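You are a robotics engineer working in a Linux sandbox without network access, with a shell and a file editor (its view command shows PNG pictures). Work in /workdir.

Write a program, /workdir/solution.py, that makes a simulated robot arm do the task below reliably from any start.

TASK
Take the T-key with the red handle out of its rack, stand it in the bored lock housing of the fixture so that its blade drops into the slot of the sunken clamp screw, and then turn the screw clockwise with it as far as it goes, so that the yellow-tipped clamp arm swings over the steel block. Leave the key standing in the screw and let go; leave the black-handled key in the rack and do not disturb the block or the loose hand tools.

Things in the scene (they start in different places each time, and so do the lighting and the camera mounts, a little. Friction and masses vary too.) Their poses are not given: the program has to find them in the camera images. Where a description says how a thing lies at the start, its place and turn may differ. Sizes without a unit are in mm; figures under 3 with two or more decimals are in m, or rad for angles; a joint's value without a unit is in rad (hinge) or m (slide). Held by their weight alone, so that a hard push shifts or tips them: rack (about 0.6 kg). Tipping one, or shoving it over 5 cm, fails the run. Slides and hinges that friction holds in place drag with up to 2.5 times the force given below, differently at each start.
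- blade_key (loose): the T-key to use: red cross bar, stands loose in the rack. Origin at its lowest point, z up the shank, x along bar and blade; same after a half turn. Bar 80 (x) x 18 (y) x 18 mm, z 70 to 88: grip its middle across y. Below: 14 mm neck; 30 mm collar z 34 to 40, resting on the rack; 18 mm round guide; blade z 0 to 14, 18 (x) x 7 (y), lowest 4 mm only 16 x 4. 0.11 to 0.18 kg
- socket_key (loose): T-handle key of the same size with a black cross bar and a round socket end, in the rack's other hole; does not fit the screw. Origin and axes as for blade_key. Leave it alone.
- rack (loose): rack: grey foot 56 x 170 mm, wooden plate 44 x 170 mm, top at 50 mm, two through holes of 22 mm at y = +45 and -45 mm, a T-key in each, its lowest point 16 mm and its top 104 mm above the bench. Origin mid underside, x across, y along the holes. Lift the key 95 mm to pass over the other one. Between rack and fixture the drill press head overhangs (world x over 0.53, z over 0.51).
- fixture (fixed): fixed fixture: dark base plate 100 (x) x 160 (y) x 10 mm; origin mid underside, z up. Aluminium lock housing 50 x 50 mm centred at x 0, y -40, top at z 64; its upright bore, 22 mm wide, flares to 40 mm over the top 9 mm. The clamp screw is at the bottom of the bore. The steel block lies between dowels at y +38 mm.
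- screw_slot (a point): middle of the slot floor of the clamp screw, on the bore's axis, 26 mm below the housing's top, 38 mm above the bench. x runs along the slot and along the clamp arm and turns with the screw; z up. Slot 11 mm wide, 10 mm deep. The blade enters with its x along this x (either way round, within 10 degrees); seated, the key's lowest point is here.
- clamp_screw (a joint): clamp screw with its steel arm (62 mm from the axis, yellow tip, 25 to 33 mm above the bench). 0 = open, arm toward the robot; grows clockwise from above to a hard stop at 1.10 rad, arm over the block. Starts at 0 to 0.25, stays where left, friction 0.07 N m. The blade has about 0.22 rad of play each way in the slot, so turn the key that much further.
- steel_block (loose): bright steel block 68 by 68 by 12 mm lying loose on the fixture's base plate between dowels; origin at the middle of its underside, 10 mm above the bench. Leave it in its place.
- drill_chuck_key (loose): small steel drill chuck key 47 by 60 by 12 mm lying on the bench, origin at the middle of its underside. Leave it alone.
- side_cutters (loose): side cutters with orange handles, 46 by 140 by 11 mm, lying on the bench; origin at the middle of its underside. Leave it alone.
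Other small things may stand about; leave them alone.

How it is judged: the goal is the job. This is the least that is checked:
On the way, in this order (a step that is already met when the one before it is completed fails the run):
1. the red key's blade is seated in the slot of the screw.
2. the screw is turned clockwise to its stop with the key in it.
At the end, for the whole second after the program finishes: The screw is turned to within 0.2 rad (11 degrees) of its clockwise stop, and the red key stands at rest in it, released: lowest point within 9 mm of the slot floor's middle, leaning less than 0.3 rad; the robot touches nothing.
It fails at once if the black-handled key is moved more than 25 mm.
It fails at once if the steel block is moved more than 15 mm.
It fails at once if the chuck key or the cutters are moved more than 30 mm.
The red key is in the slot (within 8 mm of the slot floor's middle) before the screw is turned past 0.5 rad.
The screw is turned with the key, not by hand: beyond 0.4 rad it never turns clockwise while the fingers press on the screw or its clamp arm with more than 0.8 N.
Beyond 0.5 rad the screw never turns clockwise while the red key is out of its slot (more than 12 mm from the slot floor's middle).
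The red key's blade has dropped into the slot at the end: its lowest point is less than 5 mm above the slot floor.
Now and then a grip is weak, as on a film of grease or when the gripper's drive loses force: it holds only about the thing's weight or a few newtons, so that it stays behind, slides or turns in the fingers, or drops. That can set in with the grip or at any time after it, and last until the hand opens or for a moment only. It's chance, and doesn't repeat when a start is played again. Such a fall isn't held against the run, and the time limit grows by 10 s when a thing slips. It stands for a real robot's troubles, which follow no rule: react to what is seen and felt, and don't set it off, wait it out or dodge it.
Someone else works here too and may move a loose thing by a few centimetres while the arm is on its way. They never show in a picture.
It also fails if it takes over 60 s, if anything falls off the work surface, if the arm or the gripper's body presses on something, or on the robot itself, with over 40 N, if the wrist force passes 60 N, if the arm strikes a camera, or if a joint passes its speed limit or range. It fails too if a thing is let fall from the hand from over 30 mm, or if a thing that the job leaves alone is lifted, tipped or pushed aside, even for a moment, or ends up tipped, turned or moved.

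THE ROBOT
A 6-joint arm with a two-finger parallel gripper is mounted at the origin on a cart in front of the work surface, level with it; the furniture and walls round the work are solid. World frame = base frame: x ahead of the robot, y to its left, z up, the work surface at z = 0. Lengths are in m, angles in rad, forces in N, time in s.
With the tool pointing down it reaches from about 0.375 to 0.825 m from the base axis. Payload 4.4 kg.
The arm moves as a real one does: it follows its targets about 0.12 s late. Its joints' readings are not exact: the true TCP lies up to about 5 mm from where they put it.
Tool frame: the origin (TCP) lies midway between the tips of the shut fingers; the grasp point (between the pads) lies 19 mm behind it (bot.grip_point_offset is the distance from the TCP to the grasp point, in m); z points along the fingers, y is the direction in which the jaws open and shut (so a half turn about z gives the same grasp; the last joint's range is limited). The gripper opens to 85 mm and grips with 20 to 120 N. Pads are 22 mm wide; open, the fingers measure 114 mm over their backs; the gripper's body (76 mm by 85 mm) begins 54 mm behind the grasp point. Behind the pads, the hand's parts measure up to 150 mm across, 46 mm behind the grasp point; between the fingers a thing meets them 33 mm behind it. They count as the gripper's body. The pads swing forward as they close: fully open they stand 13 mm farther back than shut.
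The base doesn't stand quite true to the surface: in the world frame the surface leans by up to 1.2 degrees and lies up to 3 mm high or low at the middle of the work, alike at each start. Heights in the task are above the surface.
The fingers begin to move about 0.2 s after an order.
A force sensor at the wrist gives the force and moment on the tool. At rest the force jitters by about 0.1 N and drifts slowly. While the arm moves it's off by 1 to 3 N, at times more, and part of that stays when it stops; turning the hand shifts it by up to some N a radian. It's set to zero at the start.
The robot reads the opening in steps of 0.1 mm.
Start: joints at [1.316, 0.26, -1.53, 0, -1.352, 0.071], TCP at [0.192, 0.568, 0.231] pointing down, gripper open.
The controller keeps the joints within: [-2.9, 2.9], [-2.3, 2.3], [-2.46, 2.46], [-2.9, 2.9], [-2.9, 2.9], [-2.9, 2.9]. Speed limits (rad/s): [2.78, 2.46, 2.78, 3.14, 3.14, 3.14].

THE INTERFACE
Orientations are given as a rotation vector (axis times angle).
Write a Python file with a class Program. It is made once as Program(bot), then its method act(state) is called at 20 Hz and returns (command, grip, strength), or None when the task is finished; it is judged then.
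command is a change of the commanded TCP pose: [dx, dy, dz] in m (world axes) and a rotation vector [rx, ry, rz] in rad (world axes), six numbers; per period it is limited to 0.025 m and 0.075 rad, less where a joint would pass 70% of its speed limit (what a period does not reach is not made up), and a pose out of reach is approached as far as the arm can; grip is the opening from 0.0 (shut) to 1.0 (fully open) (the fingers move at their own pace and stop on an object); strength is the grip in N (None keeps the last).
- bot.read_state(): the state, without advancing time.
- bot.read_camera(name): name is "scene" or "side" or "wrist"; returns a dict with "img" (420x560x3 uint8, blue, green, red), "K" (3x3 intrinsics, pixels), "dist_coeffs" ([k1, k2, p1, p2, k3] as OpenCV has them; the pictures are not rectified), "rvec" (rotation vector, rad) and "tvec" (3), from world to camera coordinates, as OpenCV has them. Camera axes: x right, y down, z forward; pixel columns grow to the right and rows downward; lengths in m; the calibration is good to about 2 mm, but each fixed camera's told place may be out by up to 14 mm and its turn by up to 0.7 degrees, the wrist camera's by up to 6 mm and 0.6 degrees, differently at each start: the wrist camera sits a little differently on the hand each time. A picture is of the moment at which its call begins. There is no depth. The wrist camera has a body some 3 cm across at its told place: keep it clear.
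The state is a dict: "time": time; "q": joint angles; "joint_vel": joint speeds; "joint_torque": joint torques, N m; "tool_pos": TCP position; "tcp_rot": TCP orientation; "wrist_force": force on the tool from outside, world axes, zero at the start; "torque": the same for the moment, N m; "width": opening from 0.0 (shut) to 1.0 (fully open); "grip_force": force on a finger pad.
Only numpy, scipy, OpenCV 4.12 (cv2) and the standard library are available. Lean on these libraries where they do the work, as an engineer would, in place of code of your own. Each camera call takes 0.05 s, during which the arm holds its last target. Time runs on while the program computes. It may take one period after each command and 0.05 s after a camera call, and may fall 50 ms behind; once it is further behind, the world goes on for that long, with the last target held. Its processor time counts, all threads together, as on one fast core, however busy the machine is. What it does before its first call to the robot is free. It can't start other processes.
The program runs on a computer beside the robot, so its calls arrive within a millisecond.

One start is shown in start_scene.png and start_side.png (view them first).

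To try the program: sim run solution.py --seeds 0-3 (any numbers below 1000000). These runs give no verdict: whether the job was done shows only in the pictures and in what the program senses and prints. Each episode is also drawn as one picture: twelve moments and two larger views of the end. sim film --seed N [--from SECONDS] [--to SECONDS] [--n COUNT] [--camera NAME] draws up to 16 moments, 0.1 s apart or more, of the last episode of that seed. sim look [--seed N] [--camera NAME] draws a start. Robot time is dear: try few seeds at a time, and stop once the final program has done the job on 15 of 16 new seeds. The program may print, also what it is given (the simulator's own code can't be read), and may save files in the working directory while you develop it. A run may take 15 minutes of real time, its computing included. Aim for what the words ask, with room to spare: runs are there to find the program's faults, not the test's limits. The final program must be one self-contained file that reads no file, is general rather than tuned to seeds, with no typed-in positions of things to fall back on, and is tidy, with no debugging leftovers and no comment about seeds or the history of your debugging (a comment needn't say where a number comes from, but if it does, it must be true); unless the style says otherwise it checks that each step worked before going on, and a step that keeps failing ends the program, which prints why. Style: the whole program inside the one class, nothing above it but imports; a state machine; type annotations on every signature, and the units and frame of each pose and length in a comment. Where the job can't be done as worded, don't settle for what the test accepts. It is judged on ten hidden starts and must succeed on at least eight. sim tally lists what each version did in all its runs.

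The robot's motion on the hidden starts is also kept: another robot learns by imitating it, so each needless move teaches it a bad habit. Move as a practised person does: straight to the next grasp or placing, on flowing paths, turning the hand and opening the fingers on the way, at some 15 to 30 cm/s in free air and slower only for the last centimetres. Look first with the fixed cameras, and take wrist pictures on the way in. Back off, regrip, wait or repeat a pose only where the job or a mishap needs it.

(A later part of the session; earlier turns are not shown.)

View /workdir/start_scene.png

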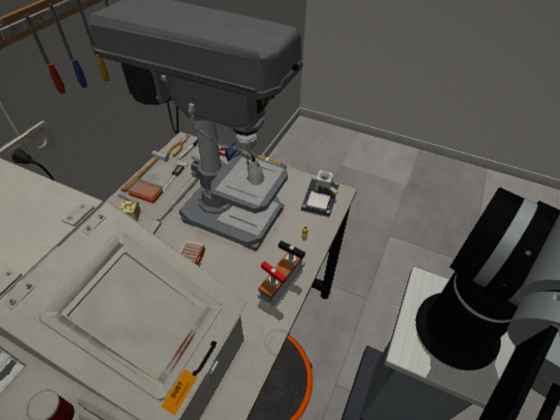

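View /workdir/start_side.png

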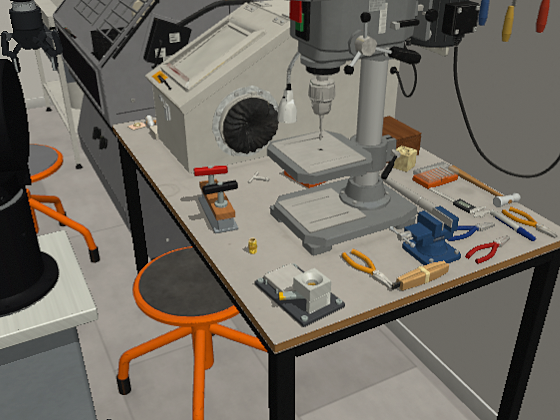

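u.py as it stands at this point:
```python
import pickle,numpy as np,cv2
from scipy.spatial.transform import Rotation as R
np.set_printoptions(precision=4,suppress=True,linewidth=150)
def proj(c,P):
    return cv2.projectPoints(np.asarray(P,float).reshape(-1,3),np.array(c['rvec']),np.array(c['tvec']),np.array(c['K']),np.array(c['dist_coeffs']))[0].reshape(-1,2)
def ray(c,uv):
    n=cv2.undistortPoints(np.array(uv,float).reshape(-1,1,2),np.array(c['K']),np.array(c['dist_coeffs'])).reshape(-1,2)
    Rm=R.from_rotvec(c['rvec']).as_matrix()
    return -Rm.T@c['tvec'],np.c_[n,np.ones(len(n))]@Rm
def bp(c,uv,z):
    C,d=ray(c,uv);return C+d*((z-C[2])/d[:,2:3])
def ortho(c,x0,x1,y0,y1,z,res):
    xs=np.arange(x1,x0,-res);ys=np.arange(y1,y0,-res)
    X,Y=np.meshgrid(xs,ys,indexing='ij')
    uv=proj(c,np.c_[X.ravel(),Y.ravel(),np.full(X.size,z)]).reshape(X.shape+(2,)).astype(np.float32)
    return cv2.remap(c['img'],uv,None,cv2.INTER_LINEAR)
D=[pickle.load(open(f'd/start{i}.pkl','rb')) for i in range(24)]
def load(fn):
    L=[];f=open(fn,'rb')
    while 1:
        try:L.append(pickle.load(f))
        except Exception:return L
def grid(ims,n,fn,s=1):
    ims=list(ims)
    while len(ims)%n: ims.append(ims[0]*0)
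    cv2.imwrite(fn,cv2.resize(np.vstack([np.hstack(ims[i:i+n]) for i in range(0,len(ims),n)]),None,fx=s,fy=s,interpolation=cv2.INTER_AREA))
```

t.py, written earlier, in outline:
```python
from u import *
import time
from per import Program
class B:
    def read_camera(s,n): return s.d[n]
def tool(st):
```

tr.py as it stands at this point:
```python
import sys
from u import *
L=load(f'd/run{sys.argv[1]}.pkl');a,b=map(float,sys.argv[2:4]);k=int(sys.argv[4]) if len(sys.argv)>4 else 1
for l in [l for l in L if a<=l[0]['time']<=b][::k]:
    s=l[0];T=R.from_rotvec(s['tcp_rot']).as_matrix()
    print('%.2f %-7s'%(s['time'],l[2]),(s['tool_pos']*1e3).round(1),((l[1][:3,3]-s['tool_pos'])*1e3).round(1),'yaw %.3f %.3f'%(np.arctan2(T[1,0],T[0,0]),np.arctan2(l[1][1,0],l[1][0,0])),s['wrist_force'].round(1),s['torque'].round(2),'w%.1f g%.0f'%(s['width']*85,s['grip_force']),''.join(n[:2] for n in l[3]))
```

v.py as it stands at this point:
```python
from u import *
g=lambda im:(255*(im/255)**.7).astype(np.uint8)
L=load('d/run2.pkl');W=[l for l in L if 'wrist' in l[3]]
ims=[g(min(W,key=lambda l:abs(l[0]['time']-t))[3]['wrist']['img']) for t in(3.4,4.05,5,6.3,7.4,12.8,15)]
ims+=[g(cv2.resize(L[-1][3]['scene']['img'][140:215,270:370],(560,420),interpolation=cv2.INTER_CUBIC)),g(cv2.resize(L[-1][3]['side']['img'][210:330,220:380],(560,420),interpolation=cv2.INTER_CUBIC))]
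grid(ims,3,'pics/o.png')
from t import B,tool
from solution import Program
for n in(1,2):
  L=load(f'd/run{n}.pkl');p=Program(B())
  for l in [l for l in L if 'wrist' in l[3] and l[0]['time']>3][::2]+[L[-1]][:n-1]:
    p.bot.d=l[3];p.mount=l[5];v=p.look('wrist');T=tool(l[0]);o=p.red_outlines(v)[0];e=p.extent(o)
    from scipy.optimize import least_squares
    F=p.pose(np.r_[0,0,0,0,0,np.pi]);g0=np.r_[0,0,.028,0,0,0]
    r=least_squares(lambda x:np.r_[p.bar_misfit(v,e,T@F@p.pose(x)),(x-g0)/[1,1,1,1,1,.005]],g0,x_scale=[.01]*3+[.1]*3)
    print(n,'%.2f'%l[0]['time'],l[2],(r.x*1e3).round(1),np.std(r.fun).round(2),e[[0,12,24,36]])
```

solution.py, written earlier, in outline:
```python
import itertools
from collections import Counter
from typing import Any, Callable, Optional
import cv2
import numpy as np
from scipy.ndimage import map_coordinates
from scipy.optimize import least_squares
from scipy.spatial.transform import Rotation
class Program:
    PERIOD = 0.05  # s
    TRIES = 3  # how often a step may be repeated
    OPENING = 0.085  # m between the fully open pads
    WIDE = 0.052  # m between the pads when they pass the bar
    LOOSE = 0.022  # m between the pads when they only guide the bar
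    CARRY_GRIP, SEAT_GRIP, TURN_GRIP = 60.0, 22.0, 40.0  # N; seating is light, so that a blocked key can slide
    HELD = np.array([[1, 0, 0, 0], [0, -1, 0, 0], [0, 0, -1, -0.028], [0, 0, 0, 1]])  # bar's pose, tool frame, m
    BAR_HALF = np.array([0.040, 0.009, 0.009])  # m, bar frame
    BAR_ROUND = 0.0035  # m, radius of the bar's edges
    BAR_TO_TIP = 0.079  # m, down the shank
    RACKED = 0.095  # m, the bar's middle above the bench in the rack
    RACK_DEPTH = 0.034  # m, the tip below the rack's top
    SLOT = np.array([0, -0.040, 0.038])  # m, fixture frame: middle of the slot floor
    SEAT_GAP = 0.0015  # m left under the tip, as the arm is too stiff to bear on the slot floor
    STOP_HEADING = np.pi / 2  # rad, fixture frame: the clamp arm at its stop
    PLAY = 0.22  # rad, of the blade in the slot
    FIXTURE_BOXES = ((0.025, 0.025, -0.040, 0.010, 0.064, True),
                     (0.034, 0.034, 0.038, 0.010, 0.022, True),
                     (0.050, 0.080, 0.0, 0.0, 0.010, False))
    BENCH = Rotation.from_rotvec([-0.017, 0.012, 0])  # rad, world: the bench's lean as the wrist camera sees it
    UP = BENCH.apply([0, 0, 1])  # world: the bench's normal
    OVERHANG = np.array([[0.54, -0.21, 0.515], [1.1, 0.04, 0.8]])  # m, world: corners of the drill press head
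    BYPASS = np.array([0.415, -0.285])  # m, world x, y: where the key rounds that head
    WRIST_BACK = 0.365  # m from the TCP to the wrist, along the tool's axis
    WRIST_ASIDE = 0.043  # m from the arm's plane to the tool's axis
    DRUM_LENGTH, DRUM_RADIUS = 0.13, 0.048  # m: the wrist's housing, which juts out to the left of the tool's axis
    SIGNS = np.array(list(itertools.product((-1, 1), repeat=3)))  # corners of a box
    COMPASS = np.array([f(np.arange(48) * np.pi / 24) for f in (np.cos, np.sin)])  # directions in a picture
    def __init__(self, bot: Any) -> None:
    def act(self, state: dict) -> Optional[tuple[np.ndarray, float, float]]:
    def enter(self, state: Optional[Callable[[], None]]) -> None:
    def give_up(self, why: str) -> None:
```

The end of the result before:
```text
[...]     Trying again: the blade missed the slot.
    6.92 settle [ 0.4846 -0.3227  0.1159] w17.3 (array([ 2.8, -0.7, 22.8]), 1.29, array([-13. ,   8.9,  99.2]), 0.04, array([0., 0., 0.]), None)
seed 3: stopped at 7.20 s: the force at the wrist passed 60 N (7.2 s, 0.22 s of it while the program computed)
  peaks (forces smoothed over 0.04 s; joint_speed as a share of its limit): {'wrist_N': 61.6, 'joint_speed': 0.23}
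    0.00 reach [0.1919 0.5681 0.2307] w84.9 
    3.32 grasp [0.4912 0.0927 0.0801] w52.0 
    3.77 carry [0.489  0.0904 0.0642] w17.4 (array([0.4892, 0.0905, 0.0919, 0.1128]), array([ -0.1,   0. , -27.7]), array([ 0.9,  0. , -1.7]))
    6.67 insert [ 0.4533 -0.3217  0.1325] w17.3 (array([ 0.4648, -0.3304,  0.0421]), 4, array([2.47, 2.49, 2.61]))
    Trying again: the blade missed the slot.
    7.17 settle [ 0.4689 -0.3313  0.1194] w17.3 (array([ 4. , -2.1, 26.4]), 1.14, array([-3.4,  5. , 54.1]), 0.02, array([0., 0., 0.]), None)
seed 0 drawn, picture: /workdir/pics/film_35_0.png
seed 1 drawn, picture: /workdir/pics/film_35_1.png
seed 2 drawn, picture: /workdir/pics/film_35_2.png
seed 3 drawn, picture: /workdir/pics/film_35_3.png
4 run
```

```bash
cd /workdir; cat > tp.py <<'E'
import sys
from u import *
from t import tool
from solution import Program
p=Program(None)
L=load(f'd/run{sys.argv[1]}.pkl');a,b=map(float,sys.argv[2:4]);k=int(sys.argv[4]) if len(sys.argv)>4 else 1
p.fixture=L[-1][7]
for l in [l for l in L if a<=l[0]['time']<=b][::k]:
    s=l[0];p.held=l[6];p.tool=l[1];c=p.tip()-p.slot();p.tool=T=tool(s)
    print('%.2f %-7s'%(s['time'],l[2]),((p.tip()-p.slot())*1e3).round(1),(c*1e3).round(1),'lean',(-T[:2,2]).round(3),'yaw %.2f'%np.arctan2(T[1,0],T[0,0]),s['wrist_force'].round(1),s['torque'][2].round(2),'w%.1f g%.0f'%(s['width']*85,s['grip_force']),''.join(n[:2] for n in l[3]))
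E
python3 tp.py 2 6.1 8; echo; python3 tp.py 3 6.5 8; echo; python3 tp.py 1 6.7 8.2; echo; python3 tp.py 0 6.3 7.6; python3 tr.py 1 3.6 4.4
```

```text
6.17 carry   [-38.4  13.3  44.3] [-13.9   5.1  36.6] lean [-0.033  0.023] yaw -0.63 [ 0.1 -1.  -0.6] 0.01 w17.3 g59 
6.22 carry   [-32.3  11.   43.1] [-9.1  3.2 36.1] lean [-0.036  0.022] yaw -0.64 [-0.3  0.  -1.5] 0.0 w17.3 g59 
6.27 carry   [-25.9   7.9  42.1] [-1.1  1.  36. ] lean [-0.038  0.022] yaw -0.64 [-0.4 -1.5 -1.4] 0.01 w17.3 g59 wr
6.37 carry   [-13.4   1.4  39.7] [ 0.9  0.5 34.9] lean [-0.04   0.021] yaw -0.64 [ 0.3  0.1 -1.2] -0.01 w17.3 g59 
6.42 insert  [-9.1  0.3 37.8] [ 1.   0.4 32.7] lean [-0.039  0.02 ] yaw -0.64 [-0.4 -0.5 -1.6] -0.01 w17.3 g59 
6.47 insert  [-5.3 -0.1 36.3] [ 0.9  0.4 30.5] lean [-0.039  0.018] yaw -0.64 [ 0.1  0.1 -1. ] -0.01 w17.3 g59 
6.52 insert  [-1.8 -0.4 34.8] [ 0.8  0.4 28.2] lean [-0.04   0.018] yaw -0.64 [ 0.4 -1.  -1.1] -0.0 w17.3 g59 
6.57 insert  [ 0.5 -0.6 33.1] [ 0.7  0.3 26. ] lean [-0.042  0.018] yaw -0.64 [ 0.9 -0.5 -1.3] 0.0 w17.3 g59 
6.62 insert  [ 1.6 -0.6 31.7] [ 0.6  0.3 23.7] lean [-0.043  0.019] yaw -0.64 [-0.5 -0.5 -1.9] -0.0 w17.3 g59 
6.67 insert  [ 3.1 -1.2 31.3] [ 0.5  0.3 21.5] lean [-0.046  0.02 ] yaw -0.64 [-0.6 -0.4 -1.8] 0.01 w17.3 g59 
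6.72 insert  [ 4.7 -2.  31.3] [ 0.4  0.3 19.2] lean [-0.05   0.022] yaw -0.64 [ 0.7 -0.2 -1.7] -0.0 w17.3 g59 
6.77 insert  [ 5.4 -2.4 30.5] [ 0.3  0.3 17. ] lean [-0.053  0.023] yaw -0.64 [ 0.9 -0.2 -1. ] 0.0 w17.3 g59 
6.82 insert  [ 5.2 -2.2 28.7] [ 0.3  0.2 15.5] lean [-0.053  0.024] yaw -0.64 [ 1.  -0.1 -0.4] -0.0 w17.3 g59 
6.87 insert  [ 4.4 -1.7 25.9] [ 0.2  0.2 14. ] lean [-0.052  0.023] yaw -0.64 [ 0.4 -0.1 -0.3] -0.0 w17.3 g59 
6.92 insert  [ 2.8 -0.7 22.8] [ 1.9 -0.5 24.8] lean [-0.05   0.022] yaw -0.64 [-12.7   9.   98. ] 0.04 w17.3 g71 

6.52 carry   [-29.7  18.5  43.7] [-9.3  6.  37.2] lean [0.01  0.017] yaw -0.69 [-1.1 -0.7 -2.1] 0.0 w17.3 g59 
6.57 carry   [-23.6  14.6  42.1] [-1.6  1.7 36.2] lean [0.01  0.017] yaw -0.69 [-0.4  0.1 -1.6] 0.01 w17.3 g59 wr
6.67 carry   [-12.1   7.9  39.1] [ 0.4  0.6 34.9] lean [0.011 0.017] yaw -0.69 [ 0.7 -0.  -1.8] 0.0 w17.3 g59 
6.72 insert  [-8.3  5.5 37.7] [ 0.5  0.5 32.7] lean [0.011 0.017] yaw -0.69 [-0.2  0.  -2.1] 0.01 w17.3 g59 
6.77 insert  [-4.6  2.9 36.8] [ 0.5  0.4 30.5] lean [0.011 0.017] yaw -0.69 [ 0.6  0.2 -1.5] 0.0 w17.3 g59 
6.82 insert  [-1.6  1.2 35.8] [ 0.5  0.4 28.2] lean [0.012 0.017] yaw -0.69 [ 0.4 -1.  -1.6] 0.0 w17.3 g59 
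6.87 insert  [-0.6  0.5 34.2] [ 0.4  0.4 26. ] lean [0.013 0.017] yaw -0.69 [-0.3 -0.3 -1.9] -0.0 w17.3 g59 
6.92 insert  [ 0.1  0.2 32.1] [ 0.4  0.4 23.7] lean [0.013 0.017] yaw -0.69 [-0.2 -0.2 -2.7] -0.0 w17.3 g59 
6.97 insert  [ 1.6 -0.7 31.1] [ 0.3  0.3 21.5] lean [0.01  0.018] yaw -0.69 [-0.3  0.1 -2.4] -0.01 w17.3 g59 
7.02 insert  [ 3.2 -1.6 30.7] [ 0.3  0.3 19.2] lean [0.006 0.02 ] yaw -0.69 [ 0.2 -0.9 -1.2] -0.02 w17.3 g59 
7.07 insert  [ 4.2 -2.1 29.9] [ 0.2  0.3 17. ] lean [0.004 0.022] yaw -0.69 [ 0.2 -0.9 -1. ] 0.0 w17.3 g59 
7.12 insert  [ 4.3 -2.2 28.2] [ 0.2  0.3 15.5] lean [0.002 0.023] yaw -0.69 [ 0.4 -0.6 -1.7] -0.01 w17.3 g59 
7.17 insert  [ 4.  -2.1 26.4] [ 3.5 -1.8 28.4] lean [0.003 0.023] yaw -0.69 [-2.7  5.  52.3] 0.02 w17.3 g66 

6.74 carry   [-11.9  -1.9  40.3] [ 0.3  0.6 34.8] lean [-0.181  0.02 ] yaw -0.48 [ 0.8 -0.6 -0.3] 0.0 w17.3 g59 
6.79 insert  [-6.9 -1.  37.5] [ 0.3  0.6 32.5] lean [-0.179  0.018] yaw -0.48 [-0.3  0.1 -2.2] -0.01 w17.3 g59 
6.84 insert  [-3.4  0.4 34.4] [ 0.3  0.5 30.2] lean [-0.176  0.016] yaw -0.48 [-0.2  1.  -2.8] 0.01 w17.3 g59 
6.89 insert  [-1.   1.8 31.6] [ 0.3  0.5 27.9] lean [-0.173  0.013] yaw -0.48 [ 0.2 -0.  -2. ] 0.0 w17.3 g59 
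6.94 insert  [ 0.5  3.  29.2] [ 0.3  0.4 25.6] lean [-0.169  0.011] yaw -0.49 [-0.1  0.8 -1.4] 0.01 w17.3 g59 
6.99 insert  [ 0.9  3.2 27.3] [ 0.2  0.4 23.4] lean [-0.166  0.011] yaw -0.49 [ 0.2  0.6 -1.6] 0.02 w17.3 g59 
7.04 insert  [ 0.8  2.4 26.1] [ 0.2  0.4 21.1] lean [-0.162  0.013] yaw -0.49 [-0.   0.3 -1.8] 0.02 w17.3 g59 
7.09 insert  [ 0.9  1.5 25.2] [ 0.2  0.3 18.8] lean [-0.159  0.016] yaw -0.49 [-0.6  0.2 -1.6] -0.0 w17.3 g59 
7.14 insert  [ 1.5  0.8 24.4] [ 0.2  0.3 16.5] lean [-0.157  0.017] yaw -0.48 [-0.7  0.5 -1.2] 0.0 w17.3 g59 
7.19 insert  [ 2.3  0.1 23.4] [ 0.2  0.3 15.1] lean [-0.154  0.019] yaw -0.48 [-0.8  0.4 -1.5] 0.0 w17.3 g59 
7.24 insert  [ 2.9 -0.4 22. ] [ 0.2  0.2 13.7] lean [-0.151  0.02 ] yaw -0.48 [-0.8 -0.2 -1.4] -0.01 w17.3 g59 
7.29 insert  [ 1.9 -0.2 20. ] [ 0.1  0.2 12.3] lean [-0.141  0.02 ] yaw -0.48 [-0.5 -0.7 -1.3] 0.0 w17.3 g59 
7.34 insert  [ 0.6  0.1 18. ] [ 0.1  0.2 10.9] lean [-0.128  0.019] yaw -0.48 [-1.5  0.2 -1.3] -0.02 w17.3 g59 
7.39 insert  [ 0.2  0.2 16.2] [0.1 0.2 9.5] lean [-0.115  0.019] yaw -0.48 [-1.1 -0.4 -1.5] -0.01 w17.3 g59 
7.44 insert  [ 0.7  0.2 14.5] [0.1 0.1 8.1] lean [-0.101  0.019] yaw -0.48 [-0.9  0.6 -1. ] -0.0 w17.3 g59 
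7.49 insert  [ 1.2  0.2 12.6] [0.1 0.1 6.7] lean [-0.087  0.018] yaw -0.48 [-0.4  0.2 -0.7] -0.01 w17.3 g59 
7.54 insert  [ 1.5  0.2 10.4] [0.1 0.1 5.4] lean [-0.072  0.018] yaw -0.48 [-1.2  0.2 -1.1] -0.01 w17.3 g59 
7.59 insert  [1.3 0.4 8.1] [0.1 0.1 4. ] lean [-0.057  0.017] yaw -0.48 [-0.6  0.2 -1.7] -0.0 w17.3 g59 
7.64 insert  [0.8 0.6 6. ] [0.  0.  2.8] lean [-0.042  0.017] yaw -0.48 [-0.9 -0.8 -1.2] -0.03 w17.3 g59 
7.69 insert  [0.2 0.7 4.2] [0.  0.  2.1] lean [-0.027  0.016] yaw -0.48 [-0.6 -0.6 -1.4] -0.0 w17.3 g59 
7.74 insert  [-0.1  0.7  2.8] [0.  0.  1.8] lean [-0.014  0.016] yaw -0.48 [-0.8 -1.2 -0.3] -0.0 w17.3 g59 wr
7.84 turn    [0.8 0.2 0.8] [-0.1  0.   1.5] lean [0.004 0.017] yaw -0.48 [-6.  -2.1 10.6] -0.01 w17.3 g60 
7.89 turn    [ 1.  -0.2  0.5] [-0.2  0.   1.5] lean [0.008 0.017] yaw -0.48 [-6.6  1.2 32.7] -0.02 w17.3 g63 
7.94 turn    [ 0.9 -0.2  0.8] [-0.3  0.   1.5] lean [0.011 0.017] yaw -0.49 [-4.3 -1.2  9.7] -0.02 w17.3 g60 
7.99 turn    [ 0.8 -0.1  1.1] [-0.3  0.   1.5] lean [0.011 0.017] yaw -0.52 [-2.9 -1.   0.1] -0.01 w17.3 g59 
8.04 turn    [ 0.6 -0.1  1.1] [-0.4 -0.   1.5] lean [0.012 0.017] yaw -0.56 [-2.9 -1.7 -1.6] 0.02 w17.3 g59 
8.09 turn    [ 0.4 -0.2  1.1] [-0.4 -0.   1.5] lean [0.012 0.018] yaw -0.61 [-3.1 -2.1 -1.4] 0.01 w17.3 g59 
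8.14 turn    [ 0.3 -0.3  1.1] [-0.5 -0.1  1.5] lean [0.013 0.018] yaw -0.66 [-3.6 -2.7 -1.1] 0.01 w17.3 g59 
8.19 turn    [ 0.1 -0.3  1.1] [-0.6 -0.1  1.5] lean [0.013 0.018] yaw -0.72 [-5.  -2.8 -2.2] 0.01 w17.3 g59 

6.33 insert  [-7.4  3.5 38.7] [ 0.5  0.5 32.5] lean [-0.047  0.02 ] yaw -0.85 [-0.1 -1.  -0.7] -0.0 w17.3 g59 
6.38 insert  [-3.6  2.3 36.6] [ 0.4  0.4 30.3] lean [-0.05   0.019] yaw -0.85 [ 1.1 -0.8 -1.9] -0.01 w17.3 g59 
6.42 insert  [-1.4  1.2 34.7] [ 0.4  0.4 28. ] lean [-0.05   0.018] yaw -0.85 [-0.  -1.  -1.8] -0.0 w17.3 g59 
6.47 insert  [-0.3  0.6 32.8] [ 0.3  0.4 25.8] lean [-0.05   0.018] yaw -0.85 [ 0.2 -0.8 -1.4] -0.01 w17.3 g59 
6.53 insert  [ 0.   0.4 31. ] [ 0.3  0.3 23.5] lean [-0.05   0.018] yaw -0.85 [-0.3 -1.  -2.2] -0.01 w17.3 g59 
6.58 insert  [ 0.5  0.1 29.7] [ 0.3  0.3 21.3] lean [-0.05   0.018] yaw -0.85 [-0.3 -0.7 -1.7] 0.01 w17.3 g59 
6.62 insert  [ 1.  -0.2 28.6] [ 0.2  0.3 19. ] lean [-0.051  0.018] yaw -0.86 [-0.2 -0.6 -1.4] -0.01 w17.3 g59 
6.67 insert  [ 1.5 -0.5 27.2] [ 0.2  0.3 16.8] lean [-0.051  0.019] yaw -0.86 [ 0.2 -0.5 -1.2] 0.0 w17.3 g59 
6.72 insert  [ 1.7 -0.6 25.4] [ 0.2  0.2 15.3] lean [-0.051  0.018] yaw -0.86 [ 0.5 -0.5 -1.2] -0.01 w17.3 g59 
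6.78 insert  [ 1.6 -0.6 23.1] [ 0.2  0.2 13.8] lean [-0.049  0.018] yaw -0.86 [-0.  -0.8 -1.5] -0.01 w17.3 g59 
6.83 insert  [ 0.8 -0.2 20.2] [ 0.2  0.2 12.3] lean [-0.046  0.016] yaw -0.86 [ 0.8 -0.7 -1.3] -0.01 w17.3 g59 
6.88 insert  [-0.9  0.  16.9] [ 0.1  0.2 10.8] lean [-0.039  0.016] yaw -0.86 [-0.  -0.5 -1.2] -0.01 w17.3 g59 
6.92 insert  [-1.6  0.2 13.9] [0.1 0.2 9.3] lean [-0.033  0.016] yaw -0.86 [-0.9 -0.3 -1.2] 0.01 w17.3 g59 
6.97 insert  [-1.1  0.2 11.6] [0.1 0.1 7.8] lean [-0.028  0.017] yaw -0.86 [-0.3 -0.5 -1.5] -0.01 w17.3 g59 
7.03 insert  [ 0.2 -0.2  9.8] [0.1 0.1 6.4] lean [-0.024  0.018] yaw -0.86 [-0. -1. -2.] -0.0 w17.3 g59 
7.08 insert  [ 0.9 -0.3  8.4] [0.1 0.1 4.9] lean [-0.019  0.018] yaw -0.86 [-0.8 -0.3 -1.3] -0.03 w17.3 g59 
7.12 insert  [ 0.9 -0.   7.2] [0.  0.1 3.4] lean [-0.013  0.018] yaw -0.86 [-1.3  0.  -0.8] -0.01 w17.3 g59 
7.17 insert  [ 1. -0.  6.] [0.  0.  2.4] lean [-0.008  0.018] yaw -0.86 [-1.8  0.1 -0.9] -0.01 w17.3 g59 
7.22 insert  [1.  0.1 4.7] [0. 0. 2.] lean [-0.002  0.018] yaw -0.86 [-1.3  0.  -1.3] -0.01 w17.3 g59 
7.28 insert  [0.9 0.1 3.5] [0.  0.  1.7] lean [0.003 0.018] yaw -0.85 [-1.1 -0.4 -1.7] -0.02 w17.3 g59 wr
7.38 turn    [0.7 0.4 1.4] [0.  0.  1.5] lean [0.009 0.017] yaw -0.85 [-0.5 -0.8 -1.6] -0.02 w17.3 g59 
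7.42 turn    [0.5 0.5 1. ] [0.  0.  1.5] lean [0.01  0.017] yaw -0.85 [-0.1 -0.8 -1.9] -0.01 w17.3 g59 
7.47 turn    [0.3 0.5 1. ] [0.  0.  1.5] lean [0.011 0.017] yaw -0.87 [ 0.4 -0.6 -1.6] -0.01 w17.3 g59 
7.53 turn    [0.1 0.5 1. ] [0.  0.1 1.5] lean [0.012 0.017] yaw -0.90 [ 0.5 -0.3 -1.6] -0.0 w17.3 g59 
7.58 turn    [0.1 0.4 1. ] [0.  0.1 1.5] lean [0.012 0.017] yaw -0.94 [ 0.6 -0.3 -2.3] -0.0 w17.3 g59 
3.64 grasp   [468.1  87.9  63.4] [ 0.1 -0.3 -0.1] yaw 0.063 0.063 [-0.3  1.6  4.1] [0.22 0.11 0.01] w17.4 g43 wr
3.74 carry   [468.2  87.9  63.4] [ 0.4 -0.2  2.1] yaw 0.063 0.063 [-0.6  1.   7.1] [0.13 0.15 0.02] w17.3 g60 
3.79 carry   [468.2  87.9  63.4] [ 1.1 -0.   6.1] yaw 0.063 0.063 [-0.6  1.1  7.2] [0.14 0.17 0.01] w17.3 g60 
3.84 carry   [468.1  87.9  63.4] [ 2.5  0.3 13.9] yaw 0.063 0.063 [-0.6  1.   7.3] [0.13 0.15 0.01] w17.3 g60 wr
3.94 carry   [468.   87.8  63.9] [ 2.6  0.5 19.5] yaw 0.063 0.063 [ 0.8  0.6 -2.6] [ 0.05 -0.1   0.01] w17.3 g58 
3.99 carry   [465.5  87.1  65.2] [ 4.6  1.3 25.2] yaw 0.063 0.063 [ 0.9  0.5 -2.7] [ 0.06 -0.38  0.01] w17.3 g58 
4.04 carry   [463.2  86.4  68.5] [ 5.9  2.  35.8] yaw 0.063 0.063 [-0.5  1.3 -3.1] [ 0.11 -0.06  0.01] w17.3 g58 wr
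4.14 carry   [465.7  87.   82. ] [ 3.3  0.1 31.2] yaw 0.063 0.063 [ 0.5  0.8 -1.3] [ 0.03 -0.05  0.01] w17.3 g58 
4.19 carry   [467.3  87.5  90.3] [ 1.5 -2.3 32.7] yaw 0.063 0.063 [ 0.1 -0.2 -2.2] [ 0.04 -0.06 -0.  ] w17.3 g59 
4.24 carry   [467.4  87.4  99.8] [ 1.1 -6.1 42.9] yaw 0.063 0.063 [-0.2  0.2 -2.3] [0.04 0.   0.01] w17.3 g59 wr
4.34 carry   [469.3  86.3 119.7] [-0.9 -7.  32.7] yaw 0.064 0.063 [ 0.5  0.3 -0.6] [ 0.05 -0.07  0.01] w17.3 g59 
4.39 carry   [469.1  84.8 128.8] [-0.9 -7.4 33.4] yaw 0.065 0.063 [ 0.2  0.6 -1. ] [ 0.07 -0.05  0.01] w17.3 g59
```

```bash
cd /workdir; python3 tr.py 3 3.7 4.5; python3 tr.py 2 3.8 4.5; cat > v.py <<'E'
from u import *
from t import B,tool,draw
from solution import Program
ims=[]
for n in(2,3):
  L=load(f'd/run{n}.pkl');p=Program(B());W=[l for l in L if 'wrist' in l[3] and l[2] in('grasp','carry')]
  for k,l in enumerate(W):
    p.bot.d=l[3];p.mount=l[5];v=p.look('wrist');p.tool=tool(l[0]);p.fixture=l[7];p.held=l[6]
    print(n,round(l[0]['time'],2),p.bar_in_hand(v),p.slot(),l[7][3:])
    if k in(0,len(W)-4,len(W)-1):
      t=np.linspace(0,6.3,40);col=p.apply(p.tool@p.held,np.c_[.015*np.cos(t),.015*np.sin(t),t*0-.039])
      v['image']=(255*(v['image']/255)**.6).astype(np.uint8)
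      ims.append(draw(p,v,np.vstack([col,p.apply(p.pose(l[7]),p.fixture_edges(v,l[7],.006)[0])]) if k else col,2.8,(640,640)))
grid(ims,3,'pics/o.png')
E
python3 v.py; sim film --seed 3 --from 6.4 --to 7.2 --n 4 --camera side
```

View /workdir/pics/o.png

```text
3.72 grasp   [488.9  90.4  64.2] [-0.  -0.4 -0.3] yaw 0.113 0.113 [-0.4 -0.4 -0.7] [0.02 0.01 0.  ] w23.8 g0 
3.77 grasp   [489.   90.4  64.2] [-0.1 -0.4 -0.3] yaw 0.113 0.113 [-1.1  1.   3.3] [ 0.23  0.11 -0.01] w17.4 g44 wr
3.87 carry   [489.   90.4  64.2] [ 0.3 -0.3  1.9] yaw 0.113 0.113 [-1.4  0.2  5.9] [ 0.11  0.17 -0.  ] w17.3 g60 
3.92 carry   [489.   90.4  64.2] [ 1.  -0.1  5.8] yaw 0.113 0.113 [-1.3  0.2  6. ] [0.12 0.19 0.  ] w17.3 g60 
3.97 carry   [489.   90.4  64.2] [ 2.4  0.3 13.7] yaw 0.113 0.113 [-1.3  0.3  6. ] [ 0.12  0.17 -0.01] w17.3 g60 wr
4.07 carry   [488.8  90.4  64.6] [ 2.5  0.4 19.4] yaw 0.113 0.113 [ 0.9 -0.2 -2. ] [ 0.05 -0.11  0.  ] w17.3 g59 
4.12 carry   [486.3  89.6  65.6] [ 4.6  1.2 25.3] yaw 0.113 0.113 [ 2.2 -0.1 -2.6] [ 0.12 -0.38  0.01] w17.3 g59 
4.17 carry   [483.9  88.9  68.8] [ 6.1  2.  36.1] yaw 0.113 0.113 [ 0.2  0.1 -5.1] [ 0.08 -0.09 -0.  ] w17.3 g59 wr
4.27 carry   [486.3  89.5  82.1] [ 2.   0.3 31.3] yaw 0.112 0.113 [ 1.2 -0.2 -2.5] [ 0.01 -0.02 -0.01] w17.3 g59 
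4.32 carry   [487.9  89.9  90.4] [-2.5 -2.  32.4] yaw 0.112 0.113 [ 0.9 -0.2 -2.4] [ 0.03 -0.05 -0.01] w17.3 g59 
4.37 carry   [488.   89.9  99.9] [-8.1 -5.7 41.7] yaw 0.112 0.113 [ 0.2 -1.1 -1.7] [ 0.01 -0.02  0.01] w17.3 g59 wr
4.47 carry   [487.5  89.  119.2] [-10.5  -6.7  31.8] yaw 0.111 0.113 [ 1.1  0.3 -0.6] [ 0.05 -0.07  0.01] w17.3 g59 
3.82 grasp   [447.4  34.9  63.2] [0.8 0.3 0.6] yaw -0.057 -0.056 [-0.4 -0.2  0.1] [ 0.01 -0.02  0.  ] w23.8 g0 
3.87 grasp   [447.5  34.9  63.2] [0.6 0.3 0.6] yaw -0.057 -0.056 [-2.1 -0.7  9.4] [-0.1   0.3   0.02] w17.4 g43 wr
3.97 carry   [447.5  34.9  63.2] [1.  0.4 2.8] yaw -0.057 -0.056 [-1.7  0.7 11.7] [ 0.13  0.25 -0.01] w17.3 g60 
4.02 carry   [447.5  34.9  63.2] [1.6 0.5 6.7] yaw -0.057 -0.056 [-1.7  0.7 11.8] [0.16 0.25 0.  ] w17.3 g60 
4.07 carry   [447.5  34.9  63.2] [ 2.8  0.8 14.6] yaw -0.057 -0.056 [-1.4  0.7 11. ] [ 0.15  0.25 -0.01] w17.3 g60 wr
4.17 carry   [447.4  34.9  64.2] [ 2.7  0.9 19.7] yaw -0.057 -0.056 [-0.2  0.  -1.2] [ 0.04 -0.09  0.  ] w17.3 g58 
4.22 carry   [445.   34.4  65.8] [ 4.6  1.5 25.1] yaw -0.057 -0.056 [ 2.4  1.  -2.5] [ 0.21 -0.59  0.01] w17.3 g58 
4.27 carry   [442.9  34.   69.5] [ 5.7  2.  35.4] yaw -0.057 -0.056 [ 1.1  0.2 -2.8] [ 0.13 -0.18  0.01] w17.3 g58 wr
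4.37 carry   [445.5  34.4  83.3] [ 2.6 -0.3 29.6] yaw -0.057 -0.056 [-0.7 -0.  -1.4] [ 0.01 -0.05 -0.  ] w17.3 g59 
4.42 carry   [447.1  34.9  91.5] [ 0.8 -4.9 30. ] yaw -0.057 -0.056 [-0.6 -0.5 -1.9] [ 0.03 -0.05  0.  ] w17.3 g59 
4.47 carry   [447.1  34.9 100.7] [ -0.6 -19.7  32.1] yaw -0.056 -0.095 [-0.7  0.7 -1.3] [ 0.02 -0.   -0.01] w17.3 g59 wr
2 3.87 [ 0.0015  0.     -0.0315] [ 0.4942 -0.314   0.028 ] [-0.1388  0.     -0.0001]
2 4.07 [ 0.0014  0.     -0.0312] [ 0.4942 -0.314   0.028 ] [-0.1388  0.     -0.0001]
2 4.27 [ 0.0021  0.     -0.0321] [ 0.4942 -0.314   0.028 ] [-0.1388  0.     -0.0001]
2 4.47 [ 0.0026  0.     -0.0328] [ 0.4942 -0.314   0.028 ] [-0.1388  0.     -0.0001]
2 4.67 [ 0.0026  0.     -0.0328] [ 0.4942 -0.314   0.028 ] [-0.1388  0.     -0.0001]
2 4.87 [ 0.0023  0.     -0.0324] [ 0.4942 -0.314   0.028 ] [-0.1388  0.     -0.0001]
2 5.07 [ 0.0014  0.     -0.0312] [ 0.4942 -0.314   0.028 ] [-0.1388  0.     -0.0001]
2 5.27 [ 0.0014  0.     -0.0312] [ 0.4942 -0.314   0.028 ] [-0.1388  0.     -0.0001]
2 5.47 [ 0.0014  0.     -0.0312] [ 0.4833 -0.3259  0.0406] [-0.1443  0.0095 -0.0185]
2 5.67 [ 0.0014  0.     -0.0312] [ 0.4833 -0.3259  0.0406] [-0.1443  0.0095 -0.0185]
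2 5.87 [ 0.0014  0.     -0.0312] [ 0.4836 -0.3247  0.0414] [-0.1416  0.0096 -0.0232]
2 6.07 [ 0.0014  0.     -0.0311] [ 0.4838 -0.324   0.0413] [-0.1389  0.0096 -0.0186]
2 6.27 [ 0.0015  0.     -0.0313] [ 0.4843 -0.3231  0.0421] [-0.1383  0.0096 -0.0279]
3 3.77 [ 0.0007  0.     -0.0293] [ 0.4789 -0.3322  0.0325] [-0.0424  0.0001 -0.0148]
3 3.97 [ 0.0007  0.     -0.0293] [ 0.4789 -0.3322  0.0325] [-0.0424  0.0001 -0.0148]
3 4.17 [ 0.0011  0.     -0.0298] [ 0.4789 -0.3322  0.0325] [-0.0424  0.0001 -0.0148]
3 4.37 [ 0.0011  0.     -0.0298] [ 0.4789 -0.3322  0.0325] [-0.0424  0.0001 -0.0148]
3 4.57 [ 0.001   0.     -0.0297] [ 0.4789 -0.3322  0.0325] [-0.0424  0.0001 -0.0148]
3 4.77 [ 0.0011  0.     -0.0299] [ 0.4789 -0.3322  0.0325] [-0.0424  0.0001 -0.0148]
3 4.97 [ 0.0011  0.     -0.0298] [ 0.4789 -0.3322  0.0325] [-0.0424  0.0001 -0.0148]
3 5.17 [ 0.0015  0.     -0.0304] [ 0.4789 -0.3322  0.0325] [-0.0424  0.0001 -0.0148]
3 5.37 [ 0.0005  0.     -0.0289] [ 0.4789 -0.3322  0.0325] [-0.0424  0.0001 -0.0148]
3 5.57 [ 0.0005  0.     -0.0289] [ 0.4789 -0.3322  0.0325] [-0.0424  0.0001 -0.0148]
3 5.77 [ 0.0005  0.     -0.0289] [ 0.4637 -0.3323  0.0418] [-0.0396 -0.006  -0.0173]
3 5.97 [ 0.0005  0.     -0.0289] [ 0.4637 -0.3323  0.0418] [-0.0396 -0.006  -0.0173]
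3 6.17 [ 0.0011  0.     -0.0298] [ 0.4642 -0.3315  0.0418] [-0.0399  0.0027 -0.0172]
3 6.37 [ 0.0009  0.     -0.0295] [ 0.4646 -0.3308  0.0418] [-0.0402  0.0112 -0.0171]
3 6.57 [ 0.0005  0.     -0.0289] [ 0.4648 -0.3304  0.0421] [-0.0403  0.0112 -0.0171]
picture: /workdir/pics/part_0_3.png
```

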